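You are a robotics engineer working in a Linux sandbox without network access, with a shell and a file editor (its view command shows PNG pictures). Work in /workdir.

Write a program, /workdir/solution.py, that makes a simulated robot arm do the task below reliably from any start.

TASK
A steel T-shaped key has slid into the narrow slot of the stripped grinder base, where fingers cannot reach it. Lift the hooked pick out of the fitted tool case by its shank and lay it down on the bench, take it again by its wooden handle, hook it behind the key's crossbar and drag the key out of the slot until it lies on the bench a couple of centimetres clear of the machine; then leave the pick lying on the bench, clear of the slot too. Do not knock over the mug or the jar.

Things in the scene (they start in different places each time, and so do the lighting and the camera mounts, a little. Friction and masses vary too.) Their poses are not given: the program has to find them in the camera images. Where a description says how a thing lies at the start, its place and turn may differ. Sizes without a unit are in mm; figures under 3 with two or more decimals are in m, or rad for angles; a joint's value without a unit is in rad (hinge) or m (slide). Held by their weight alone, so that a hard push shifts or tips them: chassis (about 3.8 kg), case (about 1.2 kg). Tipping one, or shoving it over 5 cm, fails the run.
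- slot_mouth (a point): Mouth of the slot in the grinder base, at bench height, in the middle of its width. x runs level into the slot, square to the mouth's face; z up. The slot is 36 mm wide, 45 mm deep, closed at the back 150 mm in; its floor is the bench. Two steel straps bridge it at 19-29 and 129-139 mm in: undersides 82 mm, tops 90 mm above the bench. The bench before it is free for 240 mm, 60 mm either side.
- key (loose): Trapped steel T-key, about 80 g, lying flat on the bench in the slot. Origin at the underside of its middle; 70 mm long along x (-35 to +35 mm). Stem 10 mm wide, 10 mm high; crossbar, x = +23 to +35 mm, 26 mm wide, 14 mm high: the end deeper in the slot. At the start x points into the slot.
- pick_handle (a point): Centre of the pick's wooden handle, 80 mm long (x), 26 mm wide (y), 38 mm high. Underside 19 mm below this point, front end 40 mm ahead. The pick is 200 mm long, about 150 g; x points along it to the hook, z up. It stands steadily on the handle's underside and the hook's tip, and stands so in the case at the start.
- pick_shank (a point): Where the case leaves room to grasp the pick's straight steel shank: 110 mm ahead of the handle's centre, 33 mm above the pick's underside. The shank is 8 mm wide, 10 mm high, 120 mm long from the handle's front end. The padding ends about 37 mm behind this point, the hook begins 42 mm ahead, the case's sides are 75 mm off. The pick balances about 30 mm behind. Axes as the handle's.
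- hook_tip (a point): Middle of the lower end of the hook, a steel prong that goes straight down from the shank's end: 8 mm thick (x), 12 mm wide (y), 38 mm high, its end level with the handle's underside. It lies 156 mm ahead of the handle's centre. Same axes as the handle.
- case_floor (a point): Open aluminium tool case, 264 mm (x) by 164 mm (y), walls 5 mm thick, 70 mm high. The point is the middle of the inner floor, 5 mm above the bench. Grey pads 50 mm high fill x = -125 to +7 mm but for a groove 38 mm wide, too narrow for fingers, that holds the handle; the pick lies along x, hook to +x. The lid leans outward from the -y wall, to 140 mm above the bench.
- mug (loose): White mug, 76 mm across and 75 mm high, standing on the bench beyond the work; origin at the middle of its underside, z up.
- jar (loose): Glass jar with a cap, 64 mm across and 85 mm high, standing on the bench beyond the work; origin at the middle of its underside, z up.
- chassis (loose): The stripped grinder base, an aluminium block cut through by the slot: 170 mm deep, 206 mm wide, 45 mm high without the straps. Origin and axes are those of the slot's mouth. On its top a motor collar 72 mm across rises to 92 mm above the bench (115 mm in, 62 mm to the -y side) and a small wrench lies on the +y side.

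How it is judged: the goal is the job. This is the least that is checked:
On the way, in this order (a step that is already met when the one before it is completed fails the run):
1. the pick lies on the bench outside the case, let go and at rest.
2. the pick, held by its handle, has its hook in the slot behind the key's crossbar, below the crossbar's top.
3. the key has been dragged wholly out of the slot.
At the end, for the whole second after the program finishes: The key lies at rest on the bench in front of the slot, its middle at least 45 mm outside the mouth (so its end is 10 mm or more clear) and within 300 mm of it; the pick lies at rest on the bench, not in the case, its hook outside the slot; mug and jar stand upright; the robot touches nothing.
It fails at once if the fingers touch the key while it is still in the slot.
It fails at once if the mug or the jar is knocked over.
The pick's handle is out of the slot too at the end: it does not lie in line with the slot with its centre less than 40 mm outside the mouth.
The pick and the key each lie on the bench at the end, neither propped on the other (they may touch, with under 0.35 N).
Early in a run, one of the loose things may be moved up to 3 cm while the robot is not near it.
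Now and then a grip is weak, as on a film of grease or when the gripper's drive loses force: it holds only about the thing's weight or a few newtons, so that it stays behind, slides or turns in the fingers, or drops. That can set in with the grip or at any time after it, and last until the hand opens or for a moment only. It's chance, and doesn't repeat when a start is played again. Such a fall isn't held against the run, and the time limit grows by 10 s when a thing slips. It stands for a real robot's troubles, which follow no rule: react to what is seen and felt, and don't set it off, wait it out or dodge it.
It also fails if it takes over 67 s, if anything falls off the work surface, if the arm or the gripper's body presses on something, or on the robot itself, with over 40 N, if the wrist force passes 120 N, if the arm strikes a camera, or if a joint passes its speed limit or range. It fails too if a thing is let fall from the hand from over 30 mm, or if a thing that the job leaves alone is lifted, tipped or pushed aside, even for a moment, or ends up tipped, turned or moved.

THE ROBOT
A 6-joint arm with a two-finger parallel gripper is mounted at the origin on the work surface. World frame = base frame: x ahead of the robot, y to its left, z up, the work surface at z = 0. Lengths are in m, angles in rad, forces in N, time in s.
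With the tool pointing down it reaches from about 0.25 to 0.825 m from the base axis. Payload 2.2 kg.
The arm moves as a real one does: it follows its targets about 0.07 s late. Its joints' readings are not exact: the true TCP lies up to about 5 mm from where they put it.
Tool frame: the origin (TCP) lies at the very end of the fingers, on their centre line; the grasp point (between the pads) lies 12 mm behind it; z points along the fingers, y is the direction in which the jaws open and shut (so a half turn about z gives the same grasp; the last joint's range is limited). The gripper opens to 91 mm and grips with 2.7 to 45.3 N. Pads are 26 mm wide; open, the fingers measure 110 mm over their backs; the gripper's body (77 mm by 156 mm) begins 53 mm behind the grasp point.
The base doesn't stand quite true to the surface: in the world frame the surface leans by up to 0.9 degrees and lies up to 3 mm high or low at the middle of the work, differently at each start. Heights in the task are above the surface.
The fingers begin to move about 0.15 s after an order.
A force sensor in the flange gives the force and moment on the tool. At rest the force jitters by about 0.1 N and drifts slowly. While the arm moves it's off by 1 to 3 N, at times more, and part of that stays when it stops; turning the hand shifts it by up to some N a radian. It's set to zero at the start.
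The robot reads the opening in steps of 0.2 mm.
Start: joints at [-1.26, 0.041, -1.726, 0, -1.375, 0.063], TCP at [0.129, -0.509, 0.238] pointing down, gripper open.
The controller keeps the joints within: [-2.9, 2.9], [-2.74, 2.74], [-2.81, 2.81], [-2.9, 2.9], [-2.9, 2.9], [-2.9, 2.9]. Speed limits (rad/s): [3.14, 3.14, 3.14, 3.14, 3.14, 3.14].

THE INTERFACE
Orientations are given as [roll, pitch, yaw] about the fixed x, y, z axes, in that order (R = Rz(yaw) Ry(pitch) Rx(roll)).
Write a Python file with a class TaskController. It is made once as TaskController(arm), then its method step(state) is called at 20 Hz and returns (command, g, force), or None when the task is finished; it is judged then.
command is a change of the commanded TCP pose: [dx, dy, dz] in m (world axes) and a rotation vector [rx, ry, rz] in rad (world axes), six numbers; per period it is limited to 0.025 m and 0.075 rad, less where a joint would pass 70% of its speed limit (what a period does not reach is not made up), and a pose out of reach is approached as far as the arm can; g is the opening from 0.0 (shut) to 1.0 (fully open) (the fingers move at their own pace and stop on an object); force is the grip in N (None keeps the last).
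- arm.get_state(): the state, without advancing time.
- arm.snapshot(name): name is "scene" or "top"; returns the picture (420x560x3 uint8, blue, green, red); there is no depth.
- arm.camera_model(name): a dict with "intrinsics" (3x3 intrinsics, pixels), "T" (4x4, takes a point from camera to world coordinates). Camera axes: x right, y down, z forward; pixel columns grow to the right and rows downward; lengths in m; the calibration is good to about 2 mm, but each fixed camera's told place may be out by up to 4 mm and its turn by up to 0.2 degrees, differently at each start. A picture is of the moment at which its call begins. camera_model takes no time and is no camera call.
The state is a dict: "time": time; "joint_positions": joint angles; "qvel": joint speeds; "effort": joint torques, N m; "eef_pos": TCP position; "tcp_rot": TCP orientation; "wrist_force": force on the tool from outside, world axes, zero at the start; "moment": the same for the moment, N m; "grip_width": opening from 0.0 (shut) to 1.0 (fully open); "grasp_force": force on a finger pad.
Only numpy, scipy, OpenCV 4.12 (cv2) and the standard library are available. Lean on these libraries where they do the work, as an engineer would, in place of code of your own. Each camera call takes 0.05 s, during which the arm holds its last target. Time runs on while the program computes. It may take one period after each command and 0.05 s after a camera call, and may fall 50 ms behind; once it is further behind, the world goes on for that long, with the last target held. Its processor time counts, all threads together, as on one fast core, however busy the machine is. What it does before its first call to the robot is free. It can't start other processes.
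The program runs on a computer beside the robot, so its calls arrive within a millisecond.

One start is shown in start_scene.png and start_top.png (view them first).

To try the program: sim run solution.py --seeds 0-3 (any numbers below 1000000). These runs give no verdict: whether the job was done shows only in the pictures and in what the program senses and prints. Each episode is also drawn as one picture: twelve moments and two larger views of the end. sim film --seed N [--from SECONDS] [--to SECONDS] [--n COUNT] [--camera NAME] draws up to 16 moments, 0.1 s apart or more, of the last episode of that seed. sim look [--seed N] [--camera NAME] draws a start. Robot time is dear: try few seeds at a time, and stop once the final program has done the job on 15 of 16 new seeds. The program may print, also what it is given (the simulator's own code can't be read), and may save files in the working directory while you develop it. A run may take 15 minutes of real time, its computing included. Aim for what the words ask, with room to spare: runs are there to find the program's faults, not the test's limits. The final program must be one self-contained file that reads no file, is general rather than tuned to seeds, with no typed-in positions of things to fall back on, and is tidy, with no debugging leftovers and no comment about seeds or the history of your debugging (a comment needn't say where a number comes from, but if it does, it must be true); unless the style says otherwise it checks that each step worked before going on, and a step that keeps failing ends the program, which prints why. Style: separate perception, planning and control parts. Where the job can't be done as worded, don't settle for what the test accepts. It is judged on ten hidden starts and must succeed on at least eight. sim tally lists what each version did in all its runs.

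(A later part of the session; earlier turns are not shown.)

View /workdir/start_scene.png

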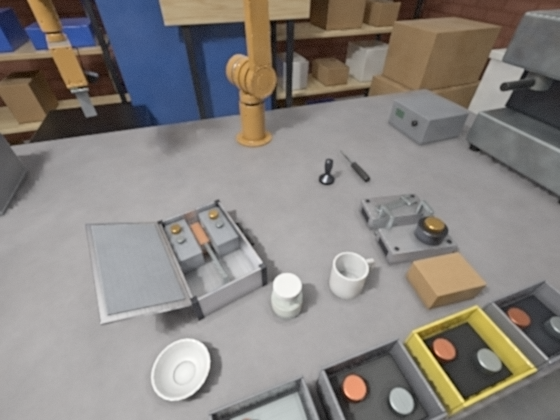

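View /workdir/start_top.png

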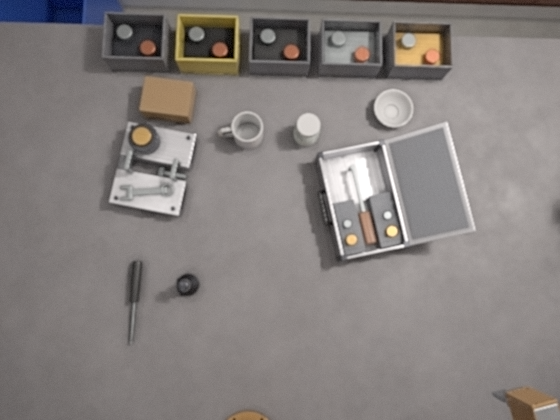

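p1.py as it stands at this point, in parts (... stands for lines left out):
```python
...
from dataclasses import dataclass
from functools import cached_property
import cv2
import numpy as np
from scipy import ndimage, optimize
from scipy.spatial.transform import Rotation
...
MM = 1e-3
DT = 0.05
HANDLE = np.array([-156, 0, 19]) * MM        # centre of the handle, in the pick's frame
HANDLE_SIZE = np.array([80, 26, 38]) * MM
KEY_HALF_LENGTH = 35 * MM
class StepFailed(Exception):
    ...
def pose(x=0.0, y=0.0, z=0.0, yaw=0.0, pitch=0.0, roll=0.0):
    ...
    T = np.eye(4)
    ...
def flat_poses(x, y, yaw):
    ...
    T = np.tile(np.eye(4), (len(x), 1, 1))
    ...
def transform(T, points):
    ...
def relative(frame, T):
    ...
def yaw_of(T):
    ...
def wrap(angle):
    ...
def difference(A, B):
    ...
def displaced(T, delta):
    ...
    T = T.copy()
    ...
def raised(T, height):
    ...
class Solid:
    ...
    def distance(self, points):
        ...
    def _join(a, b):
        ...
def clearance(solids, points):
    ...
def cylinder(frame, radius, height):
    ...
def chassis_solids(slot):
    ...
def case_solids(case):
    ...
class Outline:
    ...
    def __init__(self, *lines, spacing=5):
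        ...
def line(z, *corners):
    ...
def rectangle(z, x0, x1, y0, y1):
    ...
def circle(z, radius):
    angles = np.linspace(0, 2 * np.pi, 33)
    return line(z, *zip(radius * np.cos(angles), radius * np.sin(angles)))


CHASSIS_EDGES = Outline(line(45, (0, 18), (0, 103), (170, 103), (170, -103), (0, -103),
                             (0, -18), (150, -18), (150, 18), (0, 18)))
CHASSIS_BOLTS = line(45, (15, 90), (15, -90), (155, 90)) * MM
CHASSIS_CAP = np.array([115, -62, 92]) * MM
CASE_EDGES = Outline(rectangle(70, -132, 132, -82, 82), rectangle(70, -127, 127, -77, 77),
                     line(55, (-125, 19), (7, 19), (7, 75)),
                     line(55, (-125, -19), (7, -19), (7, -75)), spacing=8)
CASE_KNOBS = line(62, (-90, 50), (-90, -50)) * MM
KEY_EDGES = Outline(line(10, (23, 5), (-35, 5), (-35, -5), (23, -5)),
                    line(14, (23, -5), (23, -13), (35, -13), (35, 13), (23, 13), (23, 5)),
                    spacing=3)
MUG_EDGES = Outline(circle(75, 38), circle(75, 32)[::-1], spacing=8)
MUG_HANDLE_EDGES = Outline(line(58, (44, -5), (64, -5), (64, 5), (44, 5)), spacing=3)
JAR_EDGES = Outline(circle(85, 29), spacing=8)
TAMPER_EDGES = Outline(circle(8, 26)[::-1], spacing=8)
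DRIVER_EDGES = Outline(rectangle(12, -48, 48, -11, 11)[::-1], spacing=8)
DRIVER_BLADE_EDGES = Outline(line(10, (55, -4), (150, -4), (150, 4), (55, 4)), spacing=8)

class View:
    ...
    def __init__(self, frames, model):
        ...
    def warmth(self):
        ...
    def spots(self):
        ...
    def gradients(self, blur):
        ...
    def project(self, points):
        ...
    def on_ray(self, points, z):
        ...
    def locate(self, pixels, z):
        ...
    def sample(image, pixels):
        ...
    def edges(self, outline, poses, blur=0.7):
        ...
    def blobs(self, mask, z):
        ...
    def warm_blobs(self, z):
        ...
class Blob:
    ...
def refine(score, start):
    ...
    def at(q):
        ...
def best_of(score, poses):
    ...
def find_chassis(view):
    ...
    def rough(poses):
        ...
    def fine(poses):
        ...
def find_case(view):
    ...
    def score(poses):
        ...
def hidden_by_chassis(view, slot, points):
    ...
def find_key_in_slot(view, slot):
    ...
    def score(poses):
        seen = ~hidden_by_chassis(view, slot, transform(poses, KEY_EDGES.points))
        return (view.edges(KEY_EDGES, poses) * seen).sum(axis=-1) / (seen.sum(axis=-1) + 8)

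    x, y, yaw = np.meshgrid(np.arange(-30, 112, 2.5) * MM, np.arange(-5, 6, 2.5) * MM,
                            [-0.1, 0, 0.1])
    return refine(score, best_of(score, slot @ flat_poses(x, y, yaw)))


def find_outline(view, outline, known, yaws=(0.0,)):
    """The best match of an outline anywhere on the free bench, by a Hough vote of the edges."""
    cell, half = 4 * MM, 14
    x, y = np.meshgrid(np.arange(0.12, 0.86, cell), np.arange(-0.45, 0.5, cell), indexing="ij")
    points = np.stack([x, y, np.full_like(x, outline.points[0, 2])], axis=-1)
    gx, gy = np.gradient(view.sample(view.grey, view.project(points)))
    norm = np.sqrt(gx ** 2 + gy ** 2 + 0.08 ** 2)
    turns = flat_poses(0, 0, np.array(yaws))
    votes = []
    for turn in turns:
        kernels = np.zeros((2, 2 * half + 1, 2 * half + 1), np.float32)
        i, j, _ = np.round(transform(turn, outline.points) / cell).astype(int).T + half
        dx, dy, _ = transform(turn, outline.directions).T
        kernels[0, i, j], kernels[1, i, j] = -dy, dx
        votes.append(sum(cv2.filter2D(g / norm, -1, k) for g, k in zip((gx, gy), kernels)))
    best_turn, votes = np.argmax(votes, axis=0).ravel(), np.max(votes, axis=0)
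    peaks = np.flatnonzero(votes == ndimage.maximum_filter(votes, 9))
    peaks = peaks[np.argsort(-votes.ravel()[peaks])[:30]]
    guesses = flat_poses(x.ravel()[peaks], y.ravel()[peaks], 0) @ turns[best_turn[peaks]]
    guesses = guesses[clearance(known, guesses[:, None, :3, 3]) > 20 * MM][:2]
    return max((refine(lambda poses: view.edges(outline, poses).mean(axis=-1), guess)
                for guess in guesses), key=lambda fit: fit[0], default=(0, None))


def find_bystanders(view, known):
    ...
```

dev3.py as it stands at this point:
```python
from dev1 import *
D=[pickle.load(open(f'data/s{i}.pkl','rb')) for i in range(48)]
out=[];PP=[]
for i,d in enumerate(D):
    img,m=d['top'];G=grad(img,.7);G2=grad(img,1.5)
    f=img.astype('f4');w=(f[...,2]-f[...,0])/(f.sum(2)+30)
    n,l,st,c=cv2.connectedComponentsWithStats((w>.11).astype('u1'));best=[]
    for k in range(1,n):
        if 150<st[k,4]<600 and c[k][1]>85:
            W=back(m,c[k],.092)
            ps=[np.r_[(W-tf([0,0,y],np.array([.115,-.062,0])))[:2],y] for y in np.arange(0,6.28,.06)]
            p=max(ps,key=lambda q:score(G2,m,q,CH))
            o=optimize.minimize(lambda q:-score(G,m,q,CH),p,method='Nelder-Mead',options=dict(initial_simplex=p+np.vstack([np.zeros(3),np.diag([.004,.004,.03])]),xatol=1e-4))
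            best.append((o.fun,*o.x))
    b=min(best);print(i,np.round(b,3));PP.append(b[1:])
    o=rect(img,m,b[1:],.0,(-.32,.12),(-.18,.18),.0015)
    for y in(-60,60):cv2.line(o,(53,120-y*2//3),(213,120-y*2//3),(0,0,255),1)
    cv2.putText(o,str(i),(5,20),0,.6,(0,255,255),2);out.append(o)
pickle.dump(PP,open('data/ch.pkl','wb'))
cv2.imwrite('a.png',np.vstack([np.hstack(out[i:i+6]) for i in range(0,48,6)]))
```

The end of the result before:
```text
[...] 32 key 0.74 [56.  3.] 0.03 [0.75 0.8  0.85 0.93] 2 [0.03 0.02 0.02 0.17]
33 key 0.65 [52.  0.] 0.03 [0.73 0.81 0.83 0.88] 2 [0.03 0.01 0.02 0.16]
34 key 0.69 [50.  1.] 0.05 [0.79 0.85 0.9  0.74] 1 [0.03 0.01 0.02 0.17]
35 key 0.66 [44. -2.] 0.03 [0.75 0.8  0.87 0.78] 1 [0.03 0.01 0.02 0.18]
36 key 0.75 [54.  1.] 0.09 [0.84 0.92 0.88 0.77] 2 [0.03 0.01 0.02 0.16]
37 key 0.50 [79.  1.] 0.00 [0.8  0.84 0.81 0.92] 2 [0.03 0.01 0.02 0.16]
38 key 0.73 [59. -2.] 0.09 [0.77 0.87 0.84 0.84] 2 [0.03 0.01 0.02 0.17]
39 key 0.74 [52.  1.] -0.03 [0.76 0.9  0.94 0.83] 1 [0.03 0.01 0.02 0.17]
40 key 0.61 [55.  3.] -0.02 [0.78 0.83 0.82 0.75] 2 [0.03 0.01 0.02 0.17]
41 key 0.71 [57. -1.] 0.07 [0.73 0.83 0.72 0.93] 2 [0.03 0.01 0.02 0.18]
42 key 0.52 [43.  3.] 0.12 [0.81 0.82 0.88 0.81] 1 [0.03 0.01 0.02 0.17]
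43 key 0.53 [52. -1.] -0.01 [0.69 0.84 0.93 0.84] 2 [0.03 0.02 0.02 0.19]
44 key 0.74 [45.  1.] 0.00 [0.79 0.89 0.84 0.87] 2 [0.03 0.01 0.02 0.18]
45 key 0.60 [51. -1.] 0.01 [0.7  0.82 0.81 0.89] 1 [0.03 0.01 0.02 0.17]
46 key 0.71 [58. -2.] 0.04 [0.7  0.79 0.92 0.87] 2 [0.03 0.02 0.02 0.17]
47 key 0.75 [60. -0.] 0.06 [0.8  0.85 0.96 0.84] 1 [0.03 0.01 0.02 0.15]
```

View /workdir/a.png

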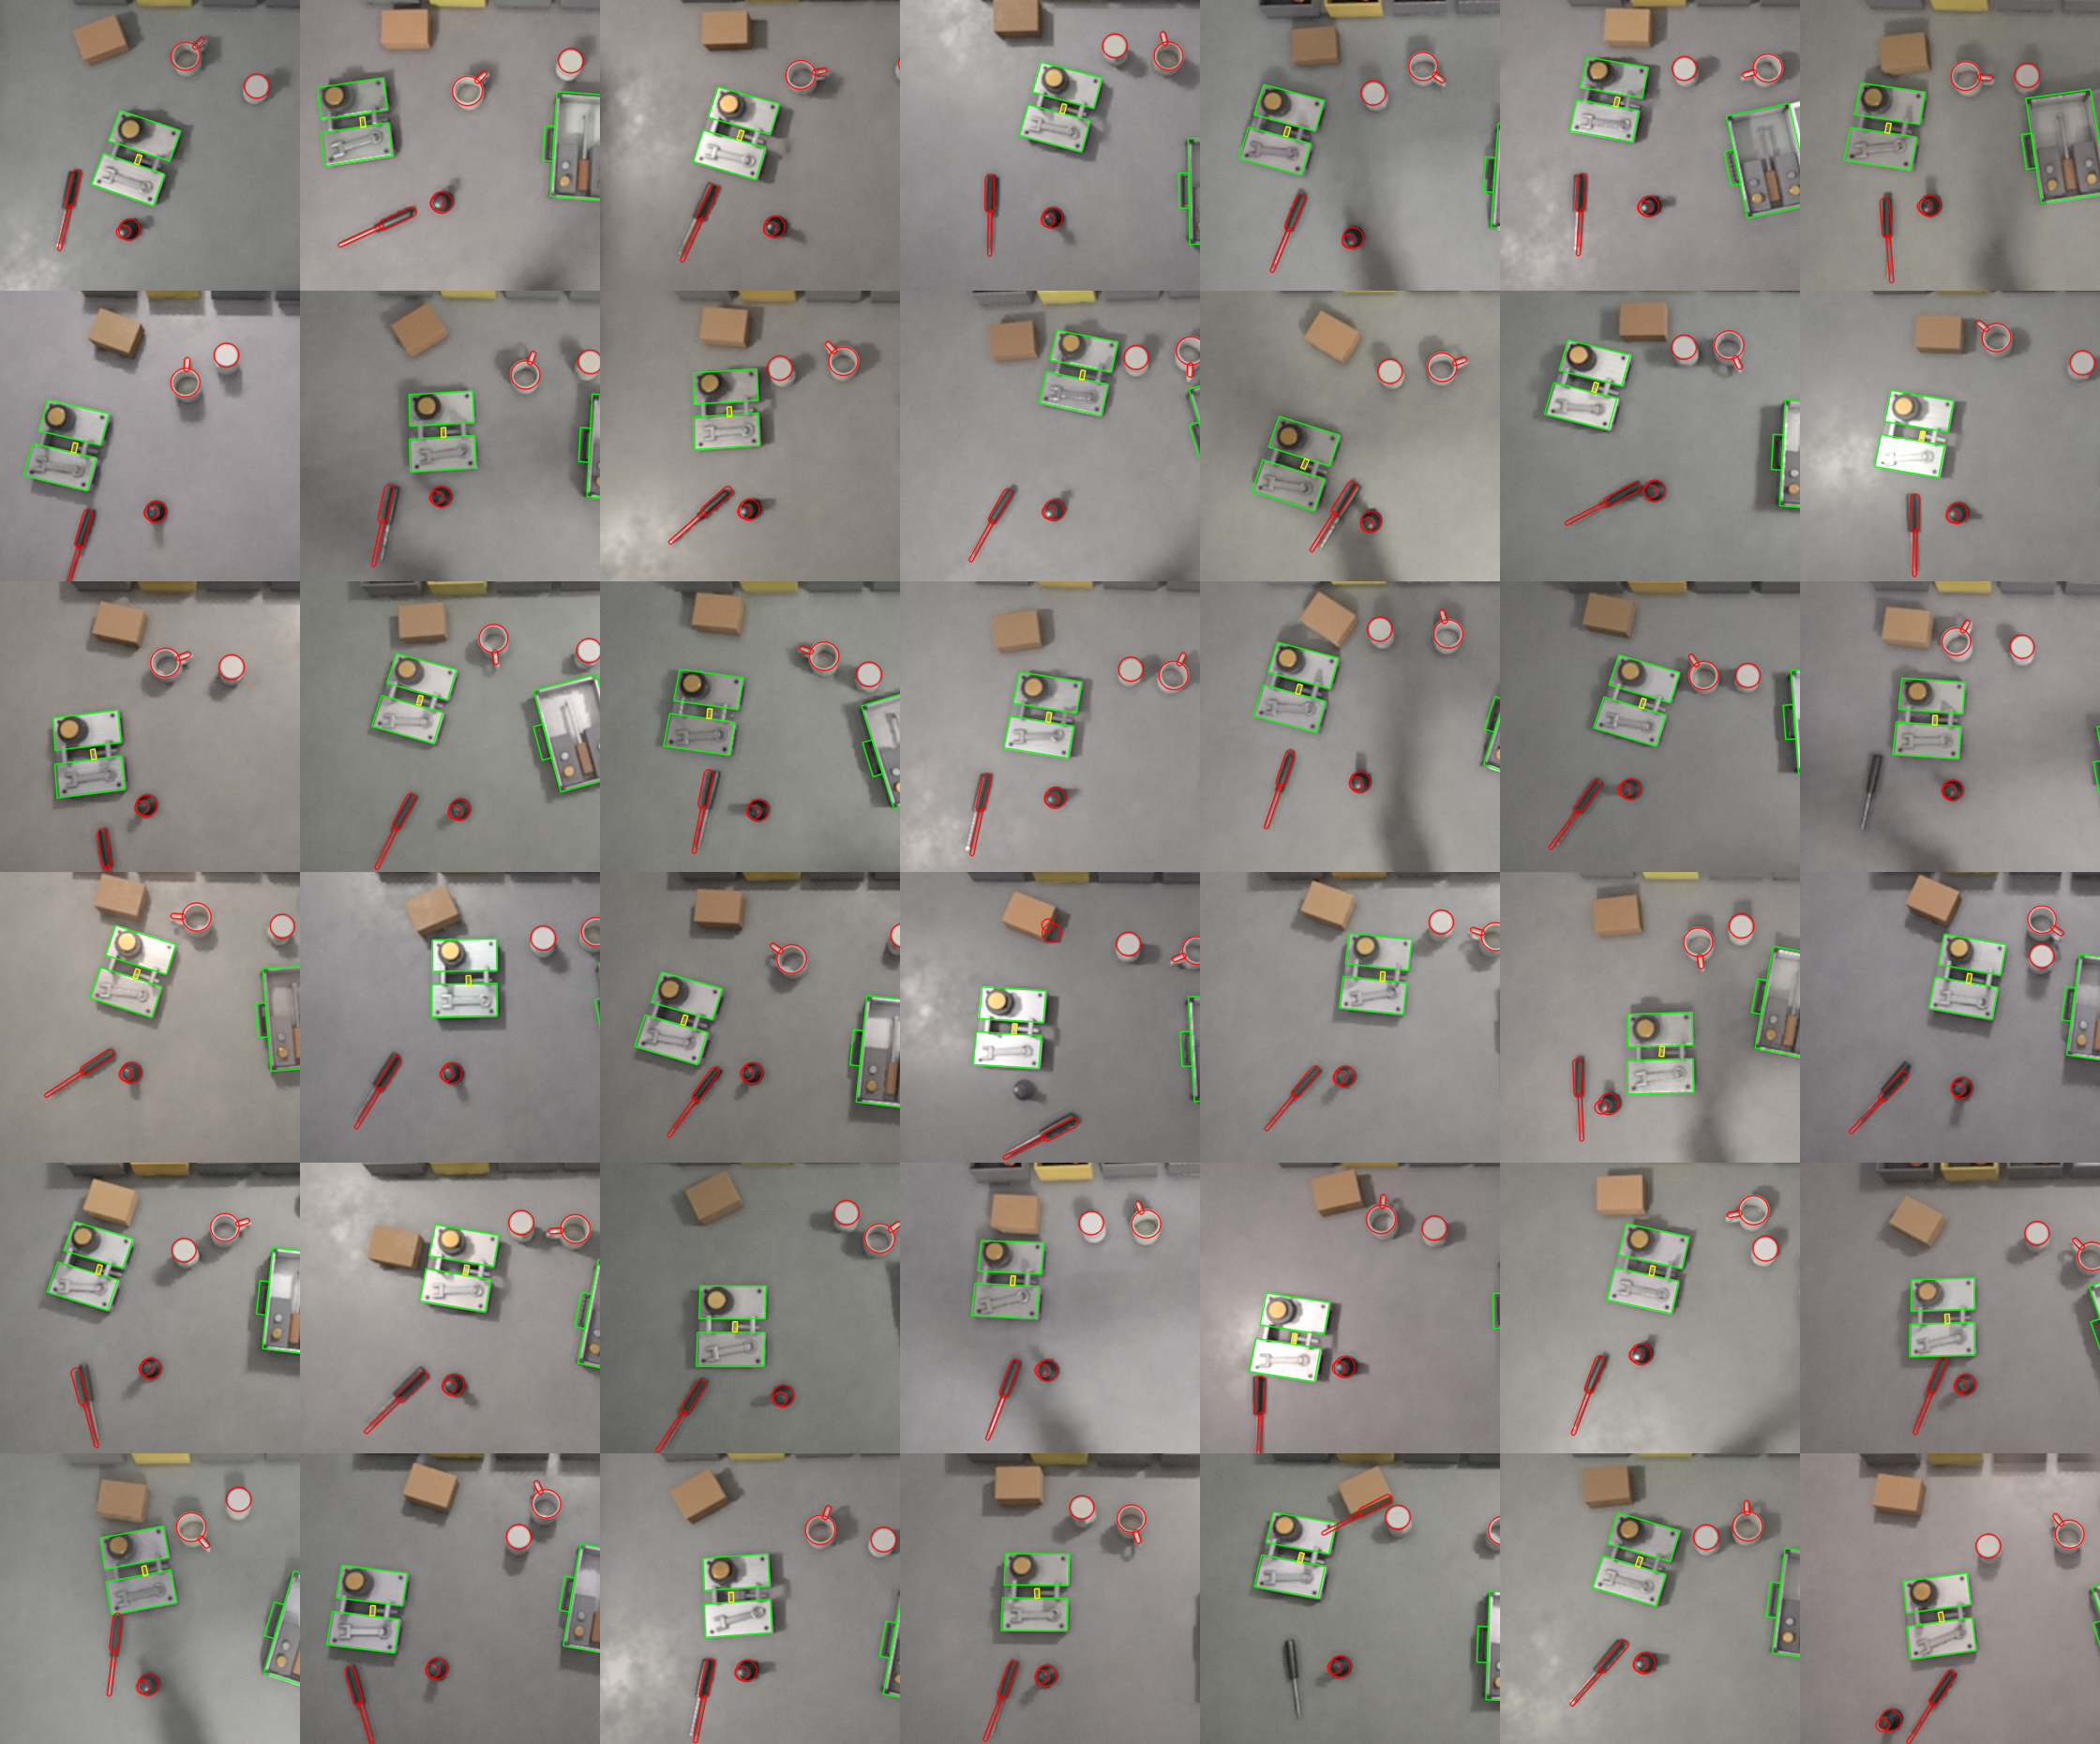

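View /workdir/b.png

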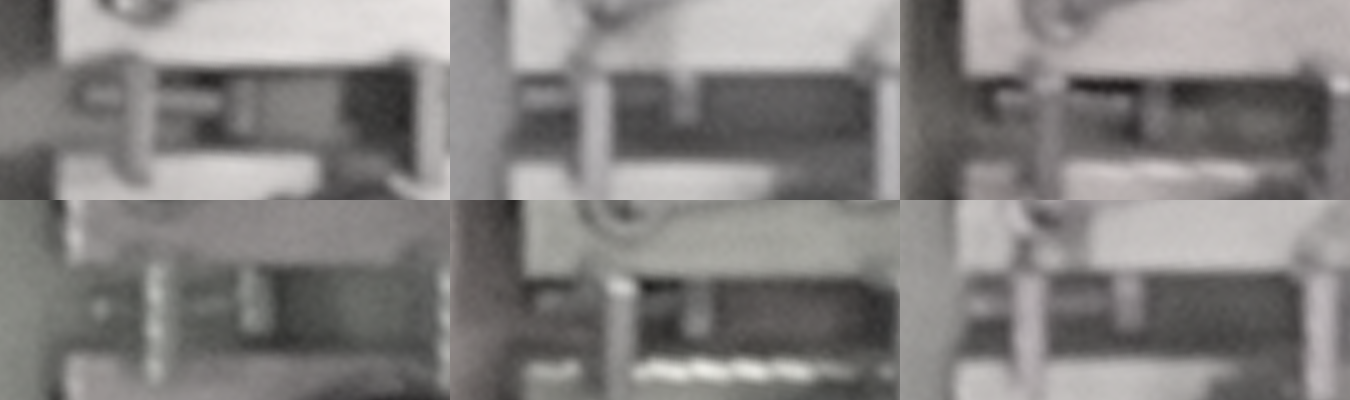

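```bash
cd /workdir; python3 - <<'E'
s=open('p1.py').read()
a=s.index('    guesses = guesses[clearance(known, guesses')
s=s[:a]+'''    guesses = guesses[clearance(known, guesses[:, None, :3, 3]) > 20 * MM][:3]
    fits = [refine(lambda poses: view.edges(outline, poses).mean(axis=-1), g) for g in guesses]
    return [fit for score, fit in sorted(fits, key=lambda fit: -fit[0]) if score > 0.55]


def find_bystanders(view, known):
    """Solids for the mug, the jar, the tamper and the screwdriver.

    Shadows can pass for the two dark tools, so a runner-up is kept clear of as well.
    """
    solids = []
    for mug in find_outlines(view, MUG_EDGES, known)[:1]:
        turns = mug @ flat_poses(0, 0, np.arange(0, 2 * np.pi, 0.05))
        mug = best_of(lambda poses: view.edges(MUG_HANDLE_EDGES, poses).mean(axis=-1), turns)
        solids += [cylinder(mug, 38, 75), Solid(mug, (38, 62), (0, 0), (-50, 70), 7)]
    for jar in find_outlines(view, JAR_EDGES, known + solids)[:1]:
        solids += [cylinder(jar, 32, 85)]
    for tamper in find_outlines(view, TAMPER_EDGES, known + solids)[:2]:
        solids += [cylinder(tamper, 27, 25), cylinder(tamper, 16, 92)]
    for driver in find_outlines(view, DRIVER_EDGES, known + solids, np.arange(0, np.pi, 0.17))[:2]:
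        ends = driver @ flat_poses(0, 0, np.add.outer([0, np.pi], np.linspace(-0.06, 0.06, 7)))
        driver = best_of(lambda poses: np.abs(view.edges(DRIVER_BLADE_EDGES, poses)).mean(axis=-1),
                         ends)
        solids += [Solid(driver, (-38, 38), (0, 0), (-50, 25), 12),
                   Solid(driver, (48, 160), (0, 0), (-50, 16), 5)]
    return solids
'''
s=s.replace('''def find_outline(view, outline, known, yaws=(0.0,)):
    """The best match of an outline anywhere on the free bench, by a Hough vote of the edges."""''','''def find_outlines(view, outline, known, yaws=(0.0,)):
    """Good matches of an outline on the free bench, the best first, by a Hough vote."""''')
s=s.replace('''        return (view.edges(KEY_EDGES, poses) * seen).sum(axis=-1) / (seen.sum(axis=-1) + 8)
''','''        weights = seen * KEY_WEIGHTS
        return (view.edges(KEY_EDGES, poses) * weights).sum(axis=-1) / (weights.sum(axis=-1) + 8)
''')
s=s.replace('''MUG_EDGES =''','''# The crossbar's shoulders tell the key from a patch of light, so they count for more.
KEY_WEIGHTS = np.where(np.isclose(KEY_EDGES.points[:, 0], 23 * MM), 3.0, 1.0)
SHANK_EDGES = Outline(line(38, (-112, -4), (4, -4), (4, 4), (-112, 4)))
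MUG_EDGES =''',1)
s+='''

def find_pick(view, case):
    """The pose of the pick standing in the case or on the bench, from its wooden handle."""
    fits = []
    for blob in view.warm_blobs(HANDLE_SIZE[2]):
        if 60 * MM < blob.length < 95 * MM and 16 * MM < blob.width < 50 * MM:
            centre = pose(*blob.centre, yaw=blob.yaw)
            if case_solids(case)[0].distance(centre[:3, 3]) < 0:
                flip = abs(wrap(blob.yaw - yaw_of(case))) > np.pi / 2
                return raised(centre @ pose(yaw=np.pi * flip) @ pose(-HANDLE[0]), 5 * MM)
            turns = np.add.outer([0, np.pi], np.linspace(-0.04, 0.04, 9))
            poses = centre @ flat_poses(0, 0, turns) @ pose(-HANDLE[0])
            scores = np.abs(view.edges(SHANK_EDGES, poses)).mean(axis=-1)
            fits.append((scores.max(), poses[scores.argmax()]))
    if not fits:
        raise StepFailed("the pick is not to be seen")
    return max(fits, key=lambda fit: fit[0])[1]


@dataclass
class Scene:
    view: View
    slot: np.ndarray
    case: np.ndarray
    solids: list


def survey(view):
    """The fixtures and everything that the tool has to stay clear of."""
    slot, case = find_chassis(view), find_case(view)
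    solids = chassis_solids(slot) + case_solids(case)
    return Scene(view, slot, case, solids + find_bystanders(view, solids))
'''
open('p1.py','w').write(s)
E
cat > p2.py <<'E'


# ---------------------------------------------------------------------------- planning

SHANK_GRIP = pose(-60 * MM, 0, 20 * MM, roll=np.pi)      # the TCP in the pick's frame
HANDLE_GRIP = pose(-152 * MM, 0, 15 * MM, roll=np.pi)
SHANK_OPENING, HANDLE_OPENING = 42 * MM, 56 * MM
PASS_HEIGHT = 24 * MM        # of the hook's tip, over the key's crossbar
DRAG_HEIGHT = 2.5 * MM
ENTRY = -18 * MM             # the hook's place outside the mouth before it goes in
KEY_GAP = 27 * MM            # how far outside the mouth the key is left


def grid(x, y, z, spacing=14):
    """Points that fill a box given by three ranges in mm."""
    axes = [np.linspace(lo, hi, int(np.ceil((hi - lo) / spacing)) + 1) for lo, hi in (x, y, z)]
    return np.stack(np.meshgrid(*axes), axis=-1).reshape(-1, 3) * MM


PICK_POINTS = np.vstack([grid((-4, 4), (-6, 6), (0, 38), 19), grid((-116, -8), (-4, 4), (28, 38), 10),
                         grid((-196, -116), (-13, 13), (0, 0))])


def hand_points(grip, opening):
    """Points on the fingers and the underside of the gripper's body, in the pick's frame."""
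    back = opening / 2 / MM + 11
    fingers = [grid((-13, 13), (y, y), (-52, 0), 26) for y in (-back, back)]
    return transform(grip, np.vstack(fingers + [grid((-39, 39), (-78, 78), (-65, -65), 20)]))


HELD_POINTS = np.vstack([PICK_POINTS, hand_points(HANDLE_GRIP, HANDLE_SIZE[1])])
SITE_POINTS = np.vstack([PICK_POINTS[PICK_POINTS[:, 2] < 30 * MM],
                         hand_points(HANDLE_GRIP, HANDLE_OPENING),
                         hand_points(SHANK_GRIP, SHANK_OPENING)])


def nearby(solids, points, reach):
    return [solid for solid in solids if solid.distance(points).min() < reach]


def choose_site(scene):
    """A roomy place to lay the pick: close to the slot's lane, but out of the key's way."""
    x, y, yaw = np.meshgrid(np.arange(-280, 100, 20) * MM, np.arange(-100, 320, 20) * MM,
                            [0, 0.3, -0.3, 0.6, -0.6, -1.0, -1.4])
    sites = scene.slot @ flat_poses(x, y, yaw)
    ends = np.array([[0, 0, 0], HANDLE])
    at = transform(sites, ends)
    cost = np.linalg.norm(at - transform(scene.slot @ pose(ENTRY), ends), axis=-1).sum(axis=-1)
    solids = scene.solids + [Solid(scene.slot, (-110, 0), (-25, 25), (-50, 14))]
    usable = ((at[..., 0] > 0.32) & (np.linalg.norm(at, axis=-1) < 0.72)).all(axis=-1)
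    usable &= clearance(solids, at) > 25 * MM
    sites = sites[usable][np.argsort(cost[usable])]
    for margin in 24 * MM, 12 * MM:
        for batch in np.array_split(sites, len(sites) // 40 + 1):
            free = clearance(solids, transform(batch, SITE_POINTS)) > margin
            if free.any():
                return batch[np.argmax(free)]
    raise StepFailed("there is no room on the bench to lay the pick down")


def hook_pose(slot, x, y, height, yaw, pitch):
    """The pick's pose with the lowest edge of its hook at a height above the bench."""
    return slot @ pose(x, y, height + 4 * MM * np.sin(pitch), yaw, pitch)


def plan_stroke(scene, depth, side):
    """The hook's way into the slot and back out, as two lists of the pick's poses.

    At each station along the slot the pick is swung and tilted no more than it takes to
    keep it and the hand away from the straps and from whatever stands before the mouth.
    """
    stations = np.linspace(-KEY_GAP + 4 * MM, depth, 7)
    yaws, pitches = np.meshgrid(np.radians(np.arange(-12, 13, 4)), np.radians(np.arange(6, 43, 4)))
    angles = np.c_[yaws.ravel(), pitches.ravel()]
    turned = transform(np.array([hook_pose(scene.slot, 0, side, 0, *a) for a in angles]),
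                       HELD_POINTS)
    solids = nearby(scene.solids, transform(scene.slot, grid((-240, 120), (-80, 80), (0, 0), 40)),
                    50 * MM)
    change = 20 * ((angles[:, None] - angles) ** 2).sum(axis=-1)
    total, choices = np.zeros(len(angles)), []
    for x in stations:
        cost = 2 * np.abs(angles[:, 0]) + angles[:, 1]
        for height in DRAG_HEIGHT, PASS_HEIGHT:
            points = turned + x * scene.slot[:3, 0] + [0, 0, height]
            gaps = np.array([solid.distance(points).min(axis=-1) for solid in solids]) / MM
            cost = cost + (np.maximum(14 - gaps, 0) ** 2).sum(axis=0) / 60
        choices.append(np.argmin(total + change, axis=1))
        total = cost + np.min(total + change, axis=1)
    chosen = [np.argmin(total)]
    for choice in choices[:0:-1]:
        chosen.insert(0, choice[chosen[0]])
    way_in, way_out = ([hook_pose(scene.slot, x, side, height, *angles[i])
                        for x, i in zip(stations, chosen)] for height in (PASS_HEIGHT, DRAG_HEIGHT))
    return way_in, way_out[::-1]


def between(A, B, count):
    delta = difference(A, B)
    return np.array([displaced(A, share * delta) for share in np.linspace(0, 1, count)])


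def plan_carry(solids, start, goal, points):
    """The lowest clear way for the pick: up, across, and down to the goal."""
    wanted = min(12 * MM, *clearance(solids, transform(np.array([start, goal]), points)) - MM)
    for height in np.arange(16, 120, 12) * MM:
        A, B = (raised(T, max(height - T[2, 3], 0)) for T in (start, goal))
        if clearance(solids, transform(between(A, B, 16), points)).min() > wanted:
            break
    return [A, B, goal]


# ----------------------------------------------------------------------------- control

MAX_OPENING = 91 * MM
GRIP_FORCE = 45.0
CLEAR_HEIGHT = 0.13          # of the TCP, for the empty hand to pass over things


class Motion:
    """Moves of the TCP and the fingers. Each is a generator of one command per period."""

    LEVER = 0.3              # m per rad: how a turn weighs against a shift in a move's length

    def __init__(self, state):
        self.state = state
        self.target = self.measured
        self.opening = MAX_OPENING
        self.watch = None        # called each period; it raises StepFailed to stop the step

    @property
    def measured(self):
        roll, pitch, yaw = self.state["tcp_rot"]
        return pose(*self.state["eef_pos"], yaw, pitch, roll)

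    @property
    def width(self):
        return self.state["grip_width"] * MAX_OPENING

    @property
    def wrench(self):
        return np.r_[self.state["wrist_force"], self.state["moment"]]

    def send(self, target):
        delta = difference(self.target, target)
        self.target = target
        yield delta, self.opening / MAX_OPENING, GRIP_FORCE
        if self.watch:
            self.watch()

    def wait(self, seconds):
        for _ in range(round(seconds / DT)):
            yield from self.send(self.target)

    def follow(self, waypoints, speed=0.4, acceleration=1.2, stop=None):
        """Run through the waypoints, easing in and out. Returns True if stop() cut it short."""
        poses = [self.target, *waypoints]
        legs = [difference(A, B) for A, B in zip(poses, poses[1:])]
        lengths = [max(np.linalg.norm(d[:3]), self.LEVER * np.linalg.norm(d[3:]), 1e-6) for d in legs]
        marks = np.r_[0, np.cumsum(lengths)]
        speed = min(speed, np.sqrt(marks[-1] * acceleration))
        rates = np.convolve(np.ones(int(np.ceil(marks[-1] / speed / DT))),
                            np.hanning(int(np.ceil(speed / acceleration / DT)) + 2)[1:-1])
        for along in np.cumsum(rates) / rates.sum() * marks[-1]:
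            i = min(np.searchsorted(marks, along), len(legs)) - 1
            yield from self.send(displaced(poses[i], legs[i] * (along - marks[i]) / lengths[i]))
            if stop and stop():
                return True
        return False

    def move(self, goal, **options):
        return (yield from self.follow([goal], **options))

    def steady_wrench(self):
        yield from self.wait(0.2)
        samples = []
        for _ in range(3):
            yield from self.wait(DT)
            samples.append(self.wrench)
        return np.mean(samples, axis=0)

    def touch_down(self, depth, force, speed=0.012):
        """Sink until the tool is pushed back with a force. Returns whether it was."""
        rest = yield from self.steady_wrench()
        touched = yield from self.move(raised(self.target, -depth), speed=speed,
                                       stop=lambda: self.wrench[2] - rest[2] > force)
        if touched:
            yield from self.send(raised(self.target, 0.12 * speed))
        return touched

    def set_fingers(self, opening):
        """Open or close, and wait until the fingers have come to rest."""
        self.opening = opening
        yield from self.wait(0.25)
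        for _ in range(30):
            before = self.width
            yield from self.wait(DT)
            if abs(self.width - before) < 0.3 * MM:
                break


class TaskController:
    def __init__(self, arm):
        self.arm = arm
        self.motion = None
        self.script = self.run()

    def step(self, state):
        self.motion = self.motion or Motion(state)
        self.motion.state = state
        return next(self.script, None)

    def look(self, camera="top", frames=2):
        return View([self.arm.snapshot(camera) for _ in range(frames)],
                    self.arm.camera_model(camera))

    def note(self, name):
        pass

    def park(self):
        m = self.motion
        up = raised(m.target, max(CLEAR_HEIGHT - m.target[2, 3], 0))
        yield from m.move(up)
        yield from m.move(pose(0.22, -0.2, 0.19, yaw=0.6, roll=np.pi), speed=0.45)

    def run(self):
        m = self.motion
        scene = survey(self.look())
        pick = find_pick(scene.view, scene.case)
        grasp = pick @ SHANK_GRIP
        m.opening = SHANK_OPENING
        yield from m.move(raised(grasp, 0.14))
        self.note("above case")
        yield from m.move(grasp, speed=0.15)
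        self.note("at shank")
        yield from m.wait(0.3)
        yield from m.set_fingers(0)
        yield from m.wait(0.3)
        self.note("gripped")
        yield from m.move(raised(grasp, 0.085), speed=0.2)
        yield from m.wait(0.4)
        self.note("lifted")
        site = choose_site(scene)
        points = np.vstack([PICK_POINTS, hand_points(SHANK_GRIP, 8 * MM)])
        way = plan_carry(scene.solids, raised(pick, 0.085), raised(site, 0.012), points)
        yield from m.move(way[0] @ SHANK_GRIP)
        yield from m.move(raised(way[1], way[0][2, 3] - way[1][2, 3]) @ SHANK_GRIP)
        self.note("over site")
        yield from m.move(way[2] @ SHANK_GRIP, speed=0.2)
        self.note("low")
        touched = yield from m.touch_down(0.025, 3.0)
        yield from m.wait(0.2)
        laid = m.measured @ np.linalg.inv(SHANK_GRIP)
        self.note("touched %s" % touched)
        yield from m.set_fingers(SHANK_OPENING)
        yield from self.park()
        self.note("parked")
        scene = survey(self.look())
        pick = find_pick(scene.view, scene.case)
        error = relative(laid, pick)
        print("laid z", laid[2, 3], "seen-laid", error[:2, 3] / MM, np.degrees(yaw_of(error)))
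        offset = -error[1, 3] * laid[:3, 1]
        score, key = find_key_in_slot(scene.view, scene.slot)
        key = relative(scene.slot, key)
        way_in, way_out = plan_stroke(scene, key[0, 3] + 52 * MM, np.clip(key[1, 3], -3 * MM, 3 * MM))
        pick = pick @ pose(yaw=-yaw_of(error))
        pick = displaced(pick, -error[1, 3] * laid[:3, 1] - transform(pick, HANDLE[None])[0] * 0)
        tool = lambda T: displaced(T @ HANDLE_GRIP, offset)
        pick = pose(*laid[:2, 3], yaw=yaw_of(laid)) @ pose(error[0, 3])
        grasp = pick @ HANDLE_GRIP
        m.opening = HANDLE_OPENING
        yield from m.move(raised(grasp, 0.12))
        yield from m.move(grasp, speed=0.2)
        self.note("at handle")
        yield from m.wait(0.3)
        yield from m.set_fingers(0)
        yield from m.wait(0.3)
        self.note("gripped")
        for T in plan_carry(scene.solids, pick, way_in[0], HELD_POINTS):
            yield from m.move(tool(T), speed=0.2)
        yield from m.wait(0.4)
        self.note("entry")
        yield from m.follow([tool(T) for T in way_in[1:]], speed=0.1)
        self.note("in")
        yield from m.move(raised(m.target, -0.004))
        touched = yield from m.touch_down(0.03, 2.0)
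        floor = m.target[2, 3] - tool(raised(way_out[0], -DRAG_HEIGHT))[2, 3]
        self.note("floor %s %.1f" % (touched, floor / MM))
        offset[2] = floor
        yield from m.move(tool(way_out[0]))
        yield from m.follow([tool(T) for T in way_out[1:]], speed=0.06)
        self.note("dragged")
        end = displaced(way_out[-1], 5 * MM * scene.slot[:3, 0])
        yield from m.move(tool(end))
        offset[2] = 0
        for T in plan_carry(scene.solids, raised(end, 0.022), raised(pick, 0.008), HELD_POINTS):
            yield from m.move(tool(T), speed=0.2)
        touched = yield from m.touch_down(0.02, 3.0)
        self.note("down")
        yield from m.set_fingers(HANDLE_OPENING)
        yield from self.park()
        self.note("end")
E
cat > tail.py <<'E'


import pickle, hashlib
_Base = TaskController
class TaskController(_Base):
    def __init__(s, arm):
        super().__init__(arm); s.log=[]; s.notes=[]; s.views=[]
        s.h=hashlib.md5(np.asarray(arm.camera_model('top')['T']).tobytes()).hexdigest()[:6]
    def look(s, camera='top', frames=2):
        v=super().look(camera, frames); s.views.append((s.motion.state['time'],camera,v.image.astype('f2'),dict(T=v.T,intrinsics=v.K),s.motion.measured)); return v
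    def note(s, name):
        s.notes.append((s.motion.state['time'],name,{c:(s.arm.snapshot(c),s.arm.camera_model(c)) for c in('top','scene')},s.motion.measured))
        print('%.2f'%s.motion.state['time'],name,'w %.1f'%(s.motion.width*1e3),np.round(s.motion.wrench,3))
    def step(s, st):
        try: r=super().step(st)
        except Exception:
            import traceback; traceback.print_exc(); r=None
        s.log.append((st,s.motion.target.copy()))
        if r is None:
            pickle.dump(dict(log=s.log,notes=s.notes,views=s.views),open(f'/workdir/data/run_{s.h}.pkl','wb')); print('saved',s.h)
        return r
E
cat p1.py p2.py > solution.py; cat solution.py tail.py > dev.py
cat > t2.py <<'E'
from solution import *
import pickle,time
for i in range(48):
    d=pickle.load(open(f'data/s{i}.pkl','rb'));t=[time.time()]
    v=View([d['top'][0],d['top2']],d['top'][1]);sc=survey(v);t+=[time.time()]
    ks,key=find_key_in_slot(v,sc.slot);k=relative(sc.slot,key);site=choose_site(sc);t+=[time.time()]
    wi,wo=plan_stroke(sc,k[0,3]+.052,np.clip(k[1,3],-.003,.003));t+=[time.time()]
    c=plan_carry(sc.solids,site,wi[0],HELD_POINTS)
    s=relative(sc.slot,site)
    an=np.array([Rotation.from_matrix(relative(sc.slot,T)[:3,:3]).as_euler('xyz',degrees=True)[1:] for T in wi]).round().astype(int)
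    print(i,len(sc.solids),'key %.2f %d'%(ks,k[0,3]*1e3),'site',np.round(s[:2,3]*1e3),'%.1f'%yaw_of(s),'p',an[:,0],'y',an[:,1],'clr %.0f %.0f'%tuple(1e3*clearance(sc.solids,transform(np.array(w),HELD_POINTS)).min() for w in(wi,wo)),'h %.0f'%(c[0][2,3]*1e3),np.round(np.diff(t),2))
E
OMP_NUM_THREADS=1 python3 t2.py
```

```text
0 22 key 0.72 58 site [-60. 120.] 0.6 p [6 6 6 6 6 6 6] y [0 0 0 0 0 0 0] clr 6 6 h 16 [0.25 0.03 0.02]
1 20 key 0.59 46 site [-40.  80.] -0.3 p [30 26 22 18 14 10 10] y [0 0 0 0 0 0 0] clr 5 11 h 40 [0.24 0.03 0.03]
2 22 key 0.71 53 site [-60. 120.] 0.6 p [6 6 6 6 6 6 6] y [0 0 0 0 0 0 0] clr 9 9 h 16 [0.24 0.03 0.02]
3 22 key 0.71 55 site [-40. 120.] 0.3 p [6 6 6 6 6 6 6] y [0 0 0 0 0 0 0] clr 10 10 h 16 [0.25 0.03 0.03]
4 20 key 0.62 53 site [-60. 120.] 0.6 p [6 6 6 6 6 6 6] y [0 0 0 0 0 0 0] clr 10 10 h 16 [0.24 0.03 0.03]
5 22 key 0.68 45 site [-40.  60.] -0.6 p [10 10 10 10  6  6  6] y [0 0 0 0 0 0 0] clr 11 11 h 16 [0.24 0.03 0.03]
6 20 key 0.73 59 site [-60. 120.] 0.6 p [ 6  6  6 10 14 18 26] y [0 0 0 0 0 0 4] clr -1 -1 h 16 [0.24 0.03 0.03]
7 22 key 0.70 48 site [ -60. -100.] -0.3 p [6 6 6 6 6 6 6] y [0 0 0 0 0 0 0] clr 10 10 h 16 [0.24 0.03 0.03]
8 22 key 0.75 57 site [-60. 120.] 0.6 p [6 6 6 6 6 6 6] y [0 0 0 0 0 0 0] clr 7 7 h 16 [0.25 0.03 0.03]
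9 20 key 0.65 55 site [-60. 120.] 0.6 p [ 6  6 10 10 10 10  6] y [0 0 0 0 0 0 0] clr 7 9 h 16 [0.25 0.03 0.03]
10 20 key 0.58 51 site [-40.  60.] -0.6 p [22 14 10 10 10 10  6] y [ 0  0  0  0 -4 -4 -4] clr 8 9 h 28 [0.24 0.04 0.04]
11 20 key 0.72 43 site [ -60. -100.] -0.3 p [10 10 14 18 18 18 18] y [0 0 0 0 0 0 0] clr -2 11 h 16 [0.24 0.03 0.03]
12 22 key 0.75 46 site [-60. 120.] 0.6 p [6 6 6 6 6 6 6] y [0 0 0 0 0 0 0] clr 11 11 h 16 [0.25 0.04 0.03]
13 22 key 0.75 43 site [-60. 120.] 0.6 p [6 6 6 6 6 6 6] y [0 0 0 0 0 0 0] clr 9 9 h 16 [0.25 0.03 0.02]
14 22 key 0.73 52 site [-100.  -60.] -0.3 p [6 6 6 6 6 6 6] y [0 0 0 0 0 0 0] clr 11 11 h 16 [0.24 0.03 0.02]
15 20 key 0.69 52 site [-60. 120.] 0.6 p [6 6 6 6 6 6 6] y [0 0 0 0 0 0 0] clr 11 11 h 16 [0.24 0.03 0.03]
16 22 key 0.58 50 site [-60. 120.] 0.6 p [6 6 6 6 6 6 6] y [0 0 0 0 0 0 0] clr 9 9 h 16 [0.24 0.03 0.02]
17 22 key 0.70 47 site [-60. 120.] 0.6 p [6 6 6 6 6 6 6] y [0 0 0 0 0 0 0] clr 11 11 h 16 [0.24 0.03 0.03]
18 20 key 0.74 59 site [-60. 100.] 0.3 p [ 6  6  6 10 14 18 26] y [0 0 0 0 0 0 4] clr -1 -1 h 16 [0.23 0.04 0.02]
19 22 key 0.73 46 site [-60. 120.] 0.6 p [6 6 6 6 6 6 6] y [0 0 0 0 0 0 0] clr 11 11 h 16 [0.25 0.03 0.04]
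20 22 key 0.74 48 site [-60. 120.] 0.6 p [6 6 6 6 6 6 6] y [0 0 0 0 0 0 0] clr 11 11 h 16 [0.26 0.03 0.02]
21 22 key 0.70 53 site [-60. 120.] 0.6 p [6 6 6 6 6 6 6] y [0 0 0 0 0 0 0] clr 10 10 h 16 [0.24 0.03 0.03]
22 20 key 0.68 51 site [-40. 120.] 0.3 p [10 10 10  6  6  6  6] y [0 0 0 0 0 0 0] clr 11 11 h 16 [0.23 0.03 0.03]
23 20 key 0.72 52 site [ -60. -100.] -0.3 p [14 10 10 10 10  6  6] y [0 0 0 0 0 0 0] clr 9 9 h 16 [0.23 0.03 0.03]
24 22 key 0.77 53 site [-60. 120.] 0.6 p [6 6 6 6 6 6 6] y [0 0 0 0 0 0 0] clr 11 11 h 16 [0.25 0.03 0.02]
25 20 key 0.62 41 site [-40. 120.] 0.3 p [6 6 6 6 6 6 6] y [0 0 0 0 0 0 0] clr 11 11 h 16 [0.23 0.03 0.04]
26 20 key 0.65 56 site [-40.  60.] -0.3 p [30 30 26 26 26 26 30] y [0 0 0 0 0 0 0] clr -1 -3 h 40 [0.25 0.04 0.03]
27 22 key 0.74 59 site [-40. 120.] -1.0 p [26 22 22 22 22 22 26] y [0 0 0 0 0 0 0] clr -0 -1 h 52 [0.24 0.03 0.03]
28 22 key 0.75 42 site [-60. 120.] 0.6 p [10 10  6  6  6  6  6] y [0 0 0 0 0 0 0] clr 10 10 h 16 [0.24 0.03 0.03]
29 22 key 0.77 44 site [-20. 160.] 0.6 p [6 6 6 6 6 6 6] y [0 0 0 0 0 0 0] clr 10 10 h 16 [0.24 0.03 0.04]
30 20 key 0.74 54 site [-60. 120.] 0.6 p [6 6 6 6 6 6 6] y [0 0 0 0 0 0 0] clr 9 9 h 16 [0.25 0.03 0.02]
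31 20 key 0.71 53 site [-60. 120.] 0.6 p [6 6 6 6 6 6 6] y [0 0 0 0 0 0 0] clr 10 10 h 16 [0.24 0.03 0.03]
32 22 key 0.76 55 site [ -60. -100.] -0.3 p [10 10 14 14 18 22 30] y [0 0 0 0 0 0 0] clr -0 -2 h 16 [0.25 0.03 0.03]
33 22 key 0.67 52 site [-60. 120.] 0.6 p [6 6 6 6 6 6 6] y [0 0 0 0 0 0 0] clr 11 11 h 16 [0.24 0.03 0.03]
34 20 key 0.70 50 site [-60. 120.] 0.6 p [6 6 6 6 6 6 6] y [0 0 0 0 0 0 0] clr 11 11 h 16 [0.23 0.03 0.02]
35 20 key 0.68 44 site [-60. 100.] 0.3 p [42 42 38 34 30 26 22] y [0 0 0 0 0 0 0] clr -3 7 h 40 [0.23 0.03 0.04]
36 22 key 0.76 54 site [ -60. -100.] -0.3 p [6 6 6 6 6 6 6] y [0 0 0 0 0 0 0] clr 10 10 h 16 [0.23 0.03 0.02]
37 20 key 0.54 48 site [-60. 120.] 0.6 p [6 6 6 6 6 6 6] y [0 0 0 0 0 0 0] clr 10 10 h 16 [0.23 0.03 0.03]
38 20 key 0.74 58 site [-60. 120.] 0.6 p [ 6  6  6 10 14 18 26] y [0 0 0 0 0 0 0] clr -2 -1 h 16 [0.24 0.03 0.02]
39 22 key 0.76 51 site [-60. 120.] 0.6 p [10 10 10  6  6  6  6] y [0 0 0 0 0 0 0] clr 11 11 h 16 [0.23 0.03 0.03]
40 22 key 0.63 54 site [-60. 120.] 0.6 p [10 10 10 10 10  6  6] y [0 0 0 0 0 0 0] clr 9 9 h 16 [0.23 0.03 0.03]
41 22 key 0.72 57 site [-60. 120.] 0.6 p [6 6 6 6 6 6 6] y [0 0 0 0 0 0 0] clr 7 7 h 16 [0.24 0.03 0.02]
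42 20 key 0.56 42 site [-40.  60.] -1.0 p [34 30 30 26 22 18 18] y [-4 -4  0  0  0  0  0] clr -2 9 h 40 [0.23 0.03 0.03]
43 22 key 0.57 52 site [-60. 120.] 0.6 p [6 6 6 6 6 6 6] y [0 0 0 0 0 0 0] clr 11 11 h 16 [0.26 0.03 0.03]
44 22 key 0.76 45 site [ -60. -100.] -0.3 p [6 6 6 6 6 6 6] y [0 0 0 0 0 0 0] clr 10 10 h 16 [0.23 0.03 0.03]
45 20 key 0.62 51 site [-60. 120.] 0.6 p [6 6 6 6 6 6 6] y [0 0 0 0 0 0 0] clr 11 11 h 16 [0.24 0.03 0.03]
46 20 key 0.72 58 site [-80.  80.] 0.0 p [ 6  6  6 10 14 18 26] y [-4 -4  0  0  0  0  0] clr -2 -1 h 16 [0.25 0.04 0.02]
47 22 key 0.76 59 site [-60. 120.] 0.6 p [ 6  6  6 10 14 18 26] y [0 0 0 0 0 0 0] clr -1 -1 h 16 [0.24 0.03 0.02]
```

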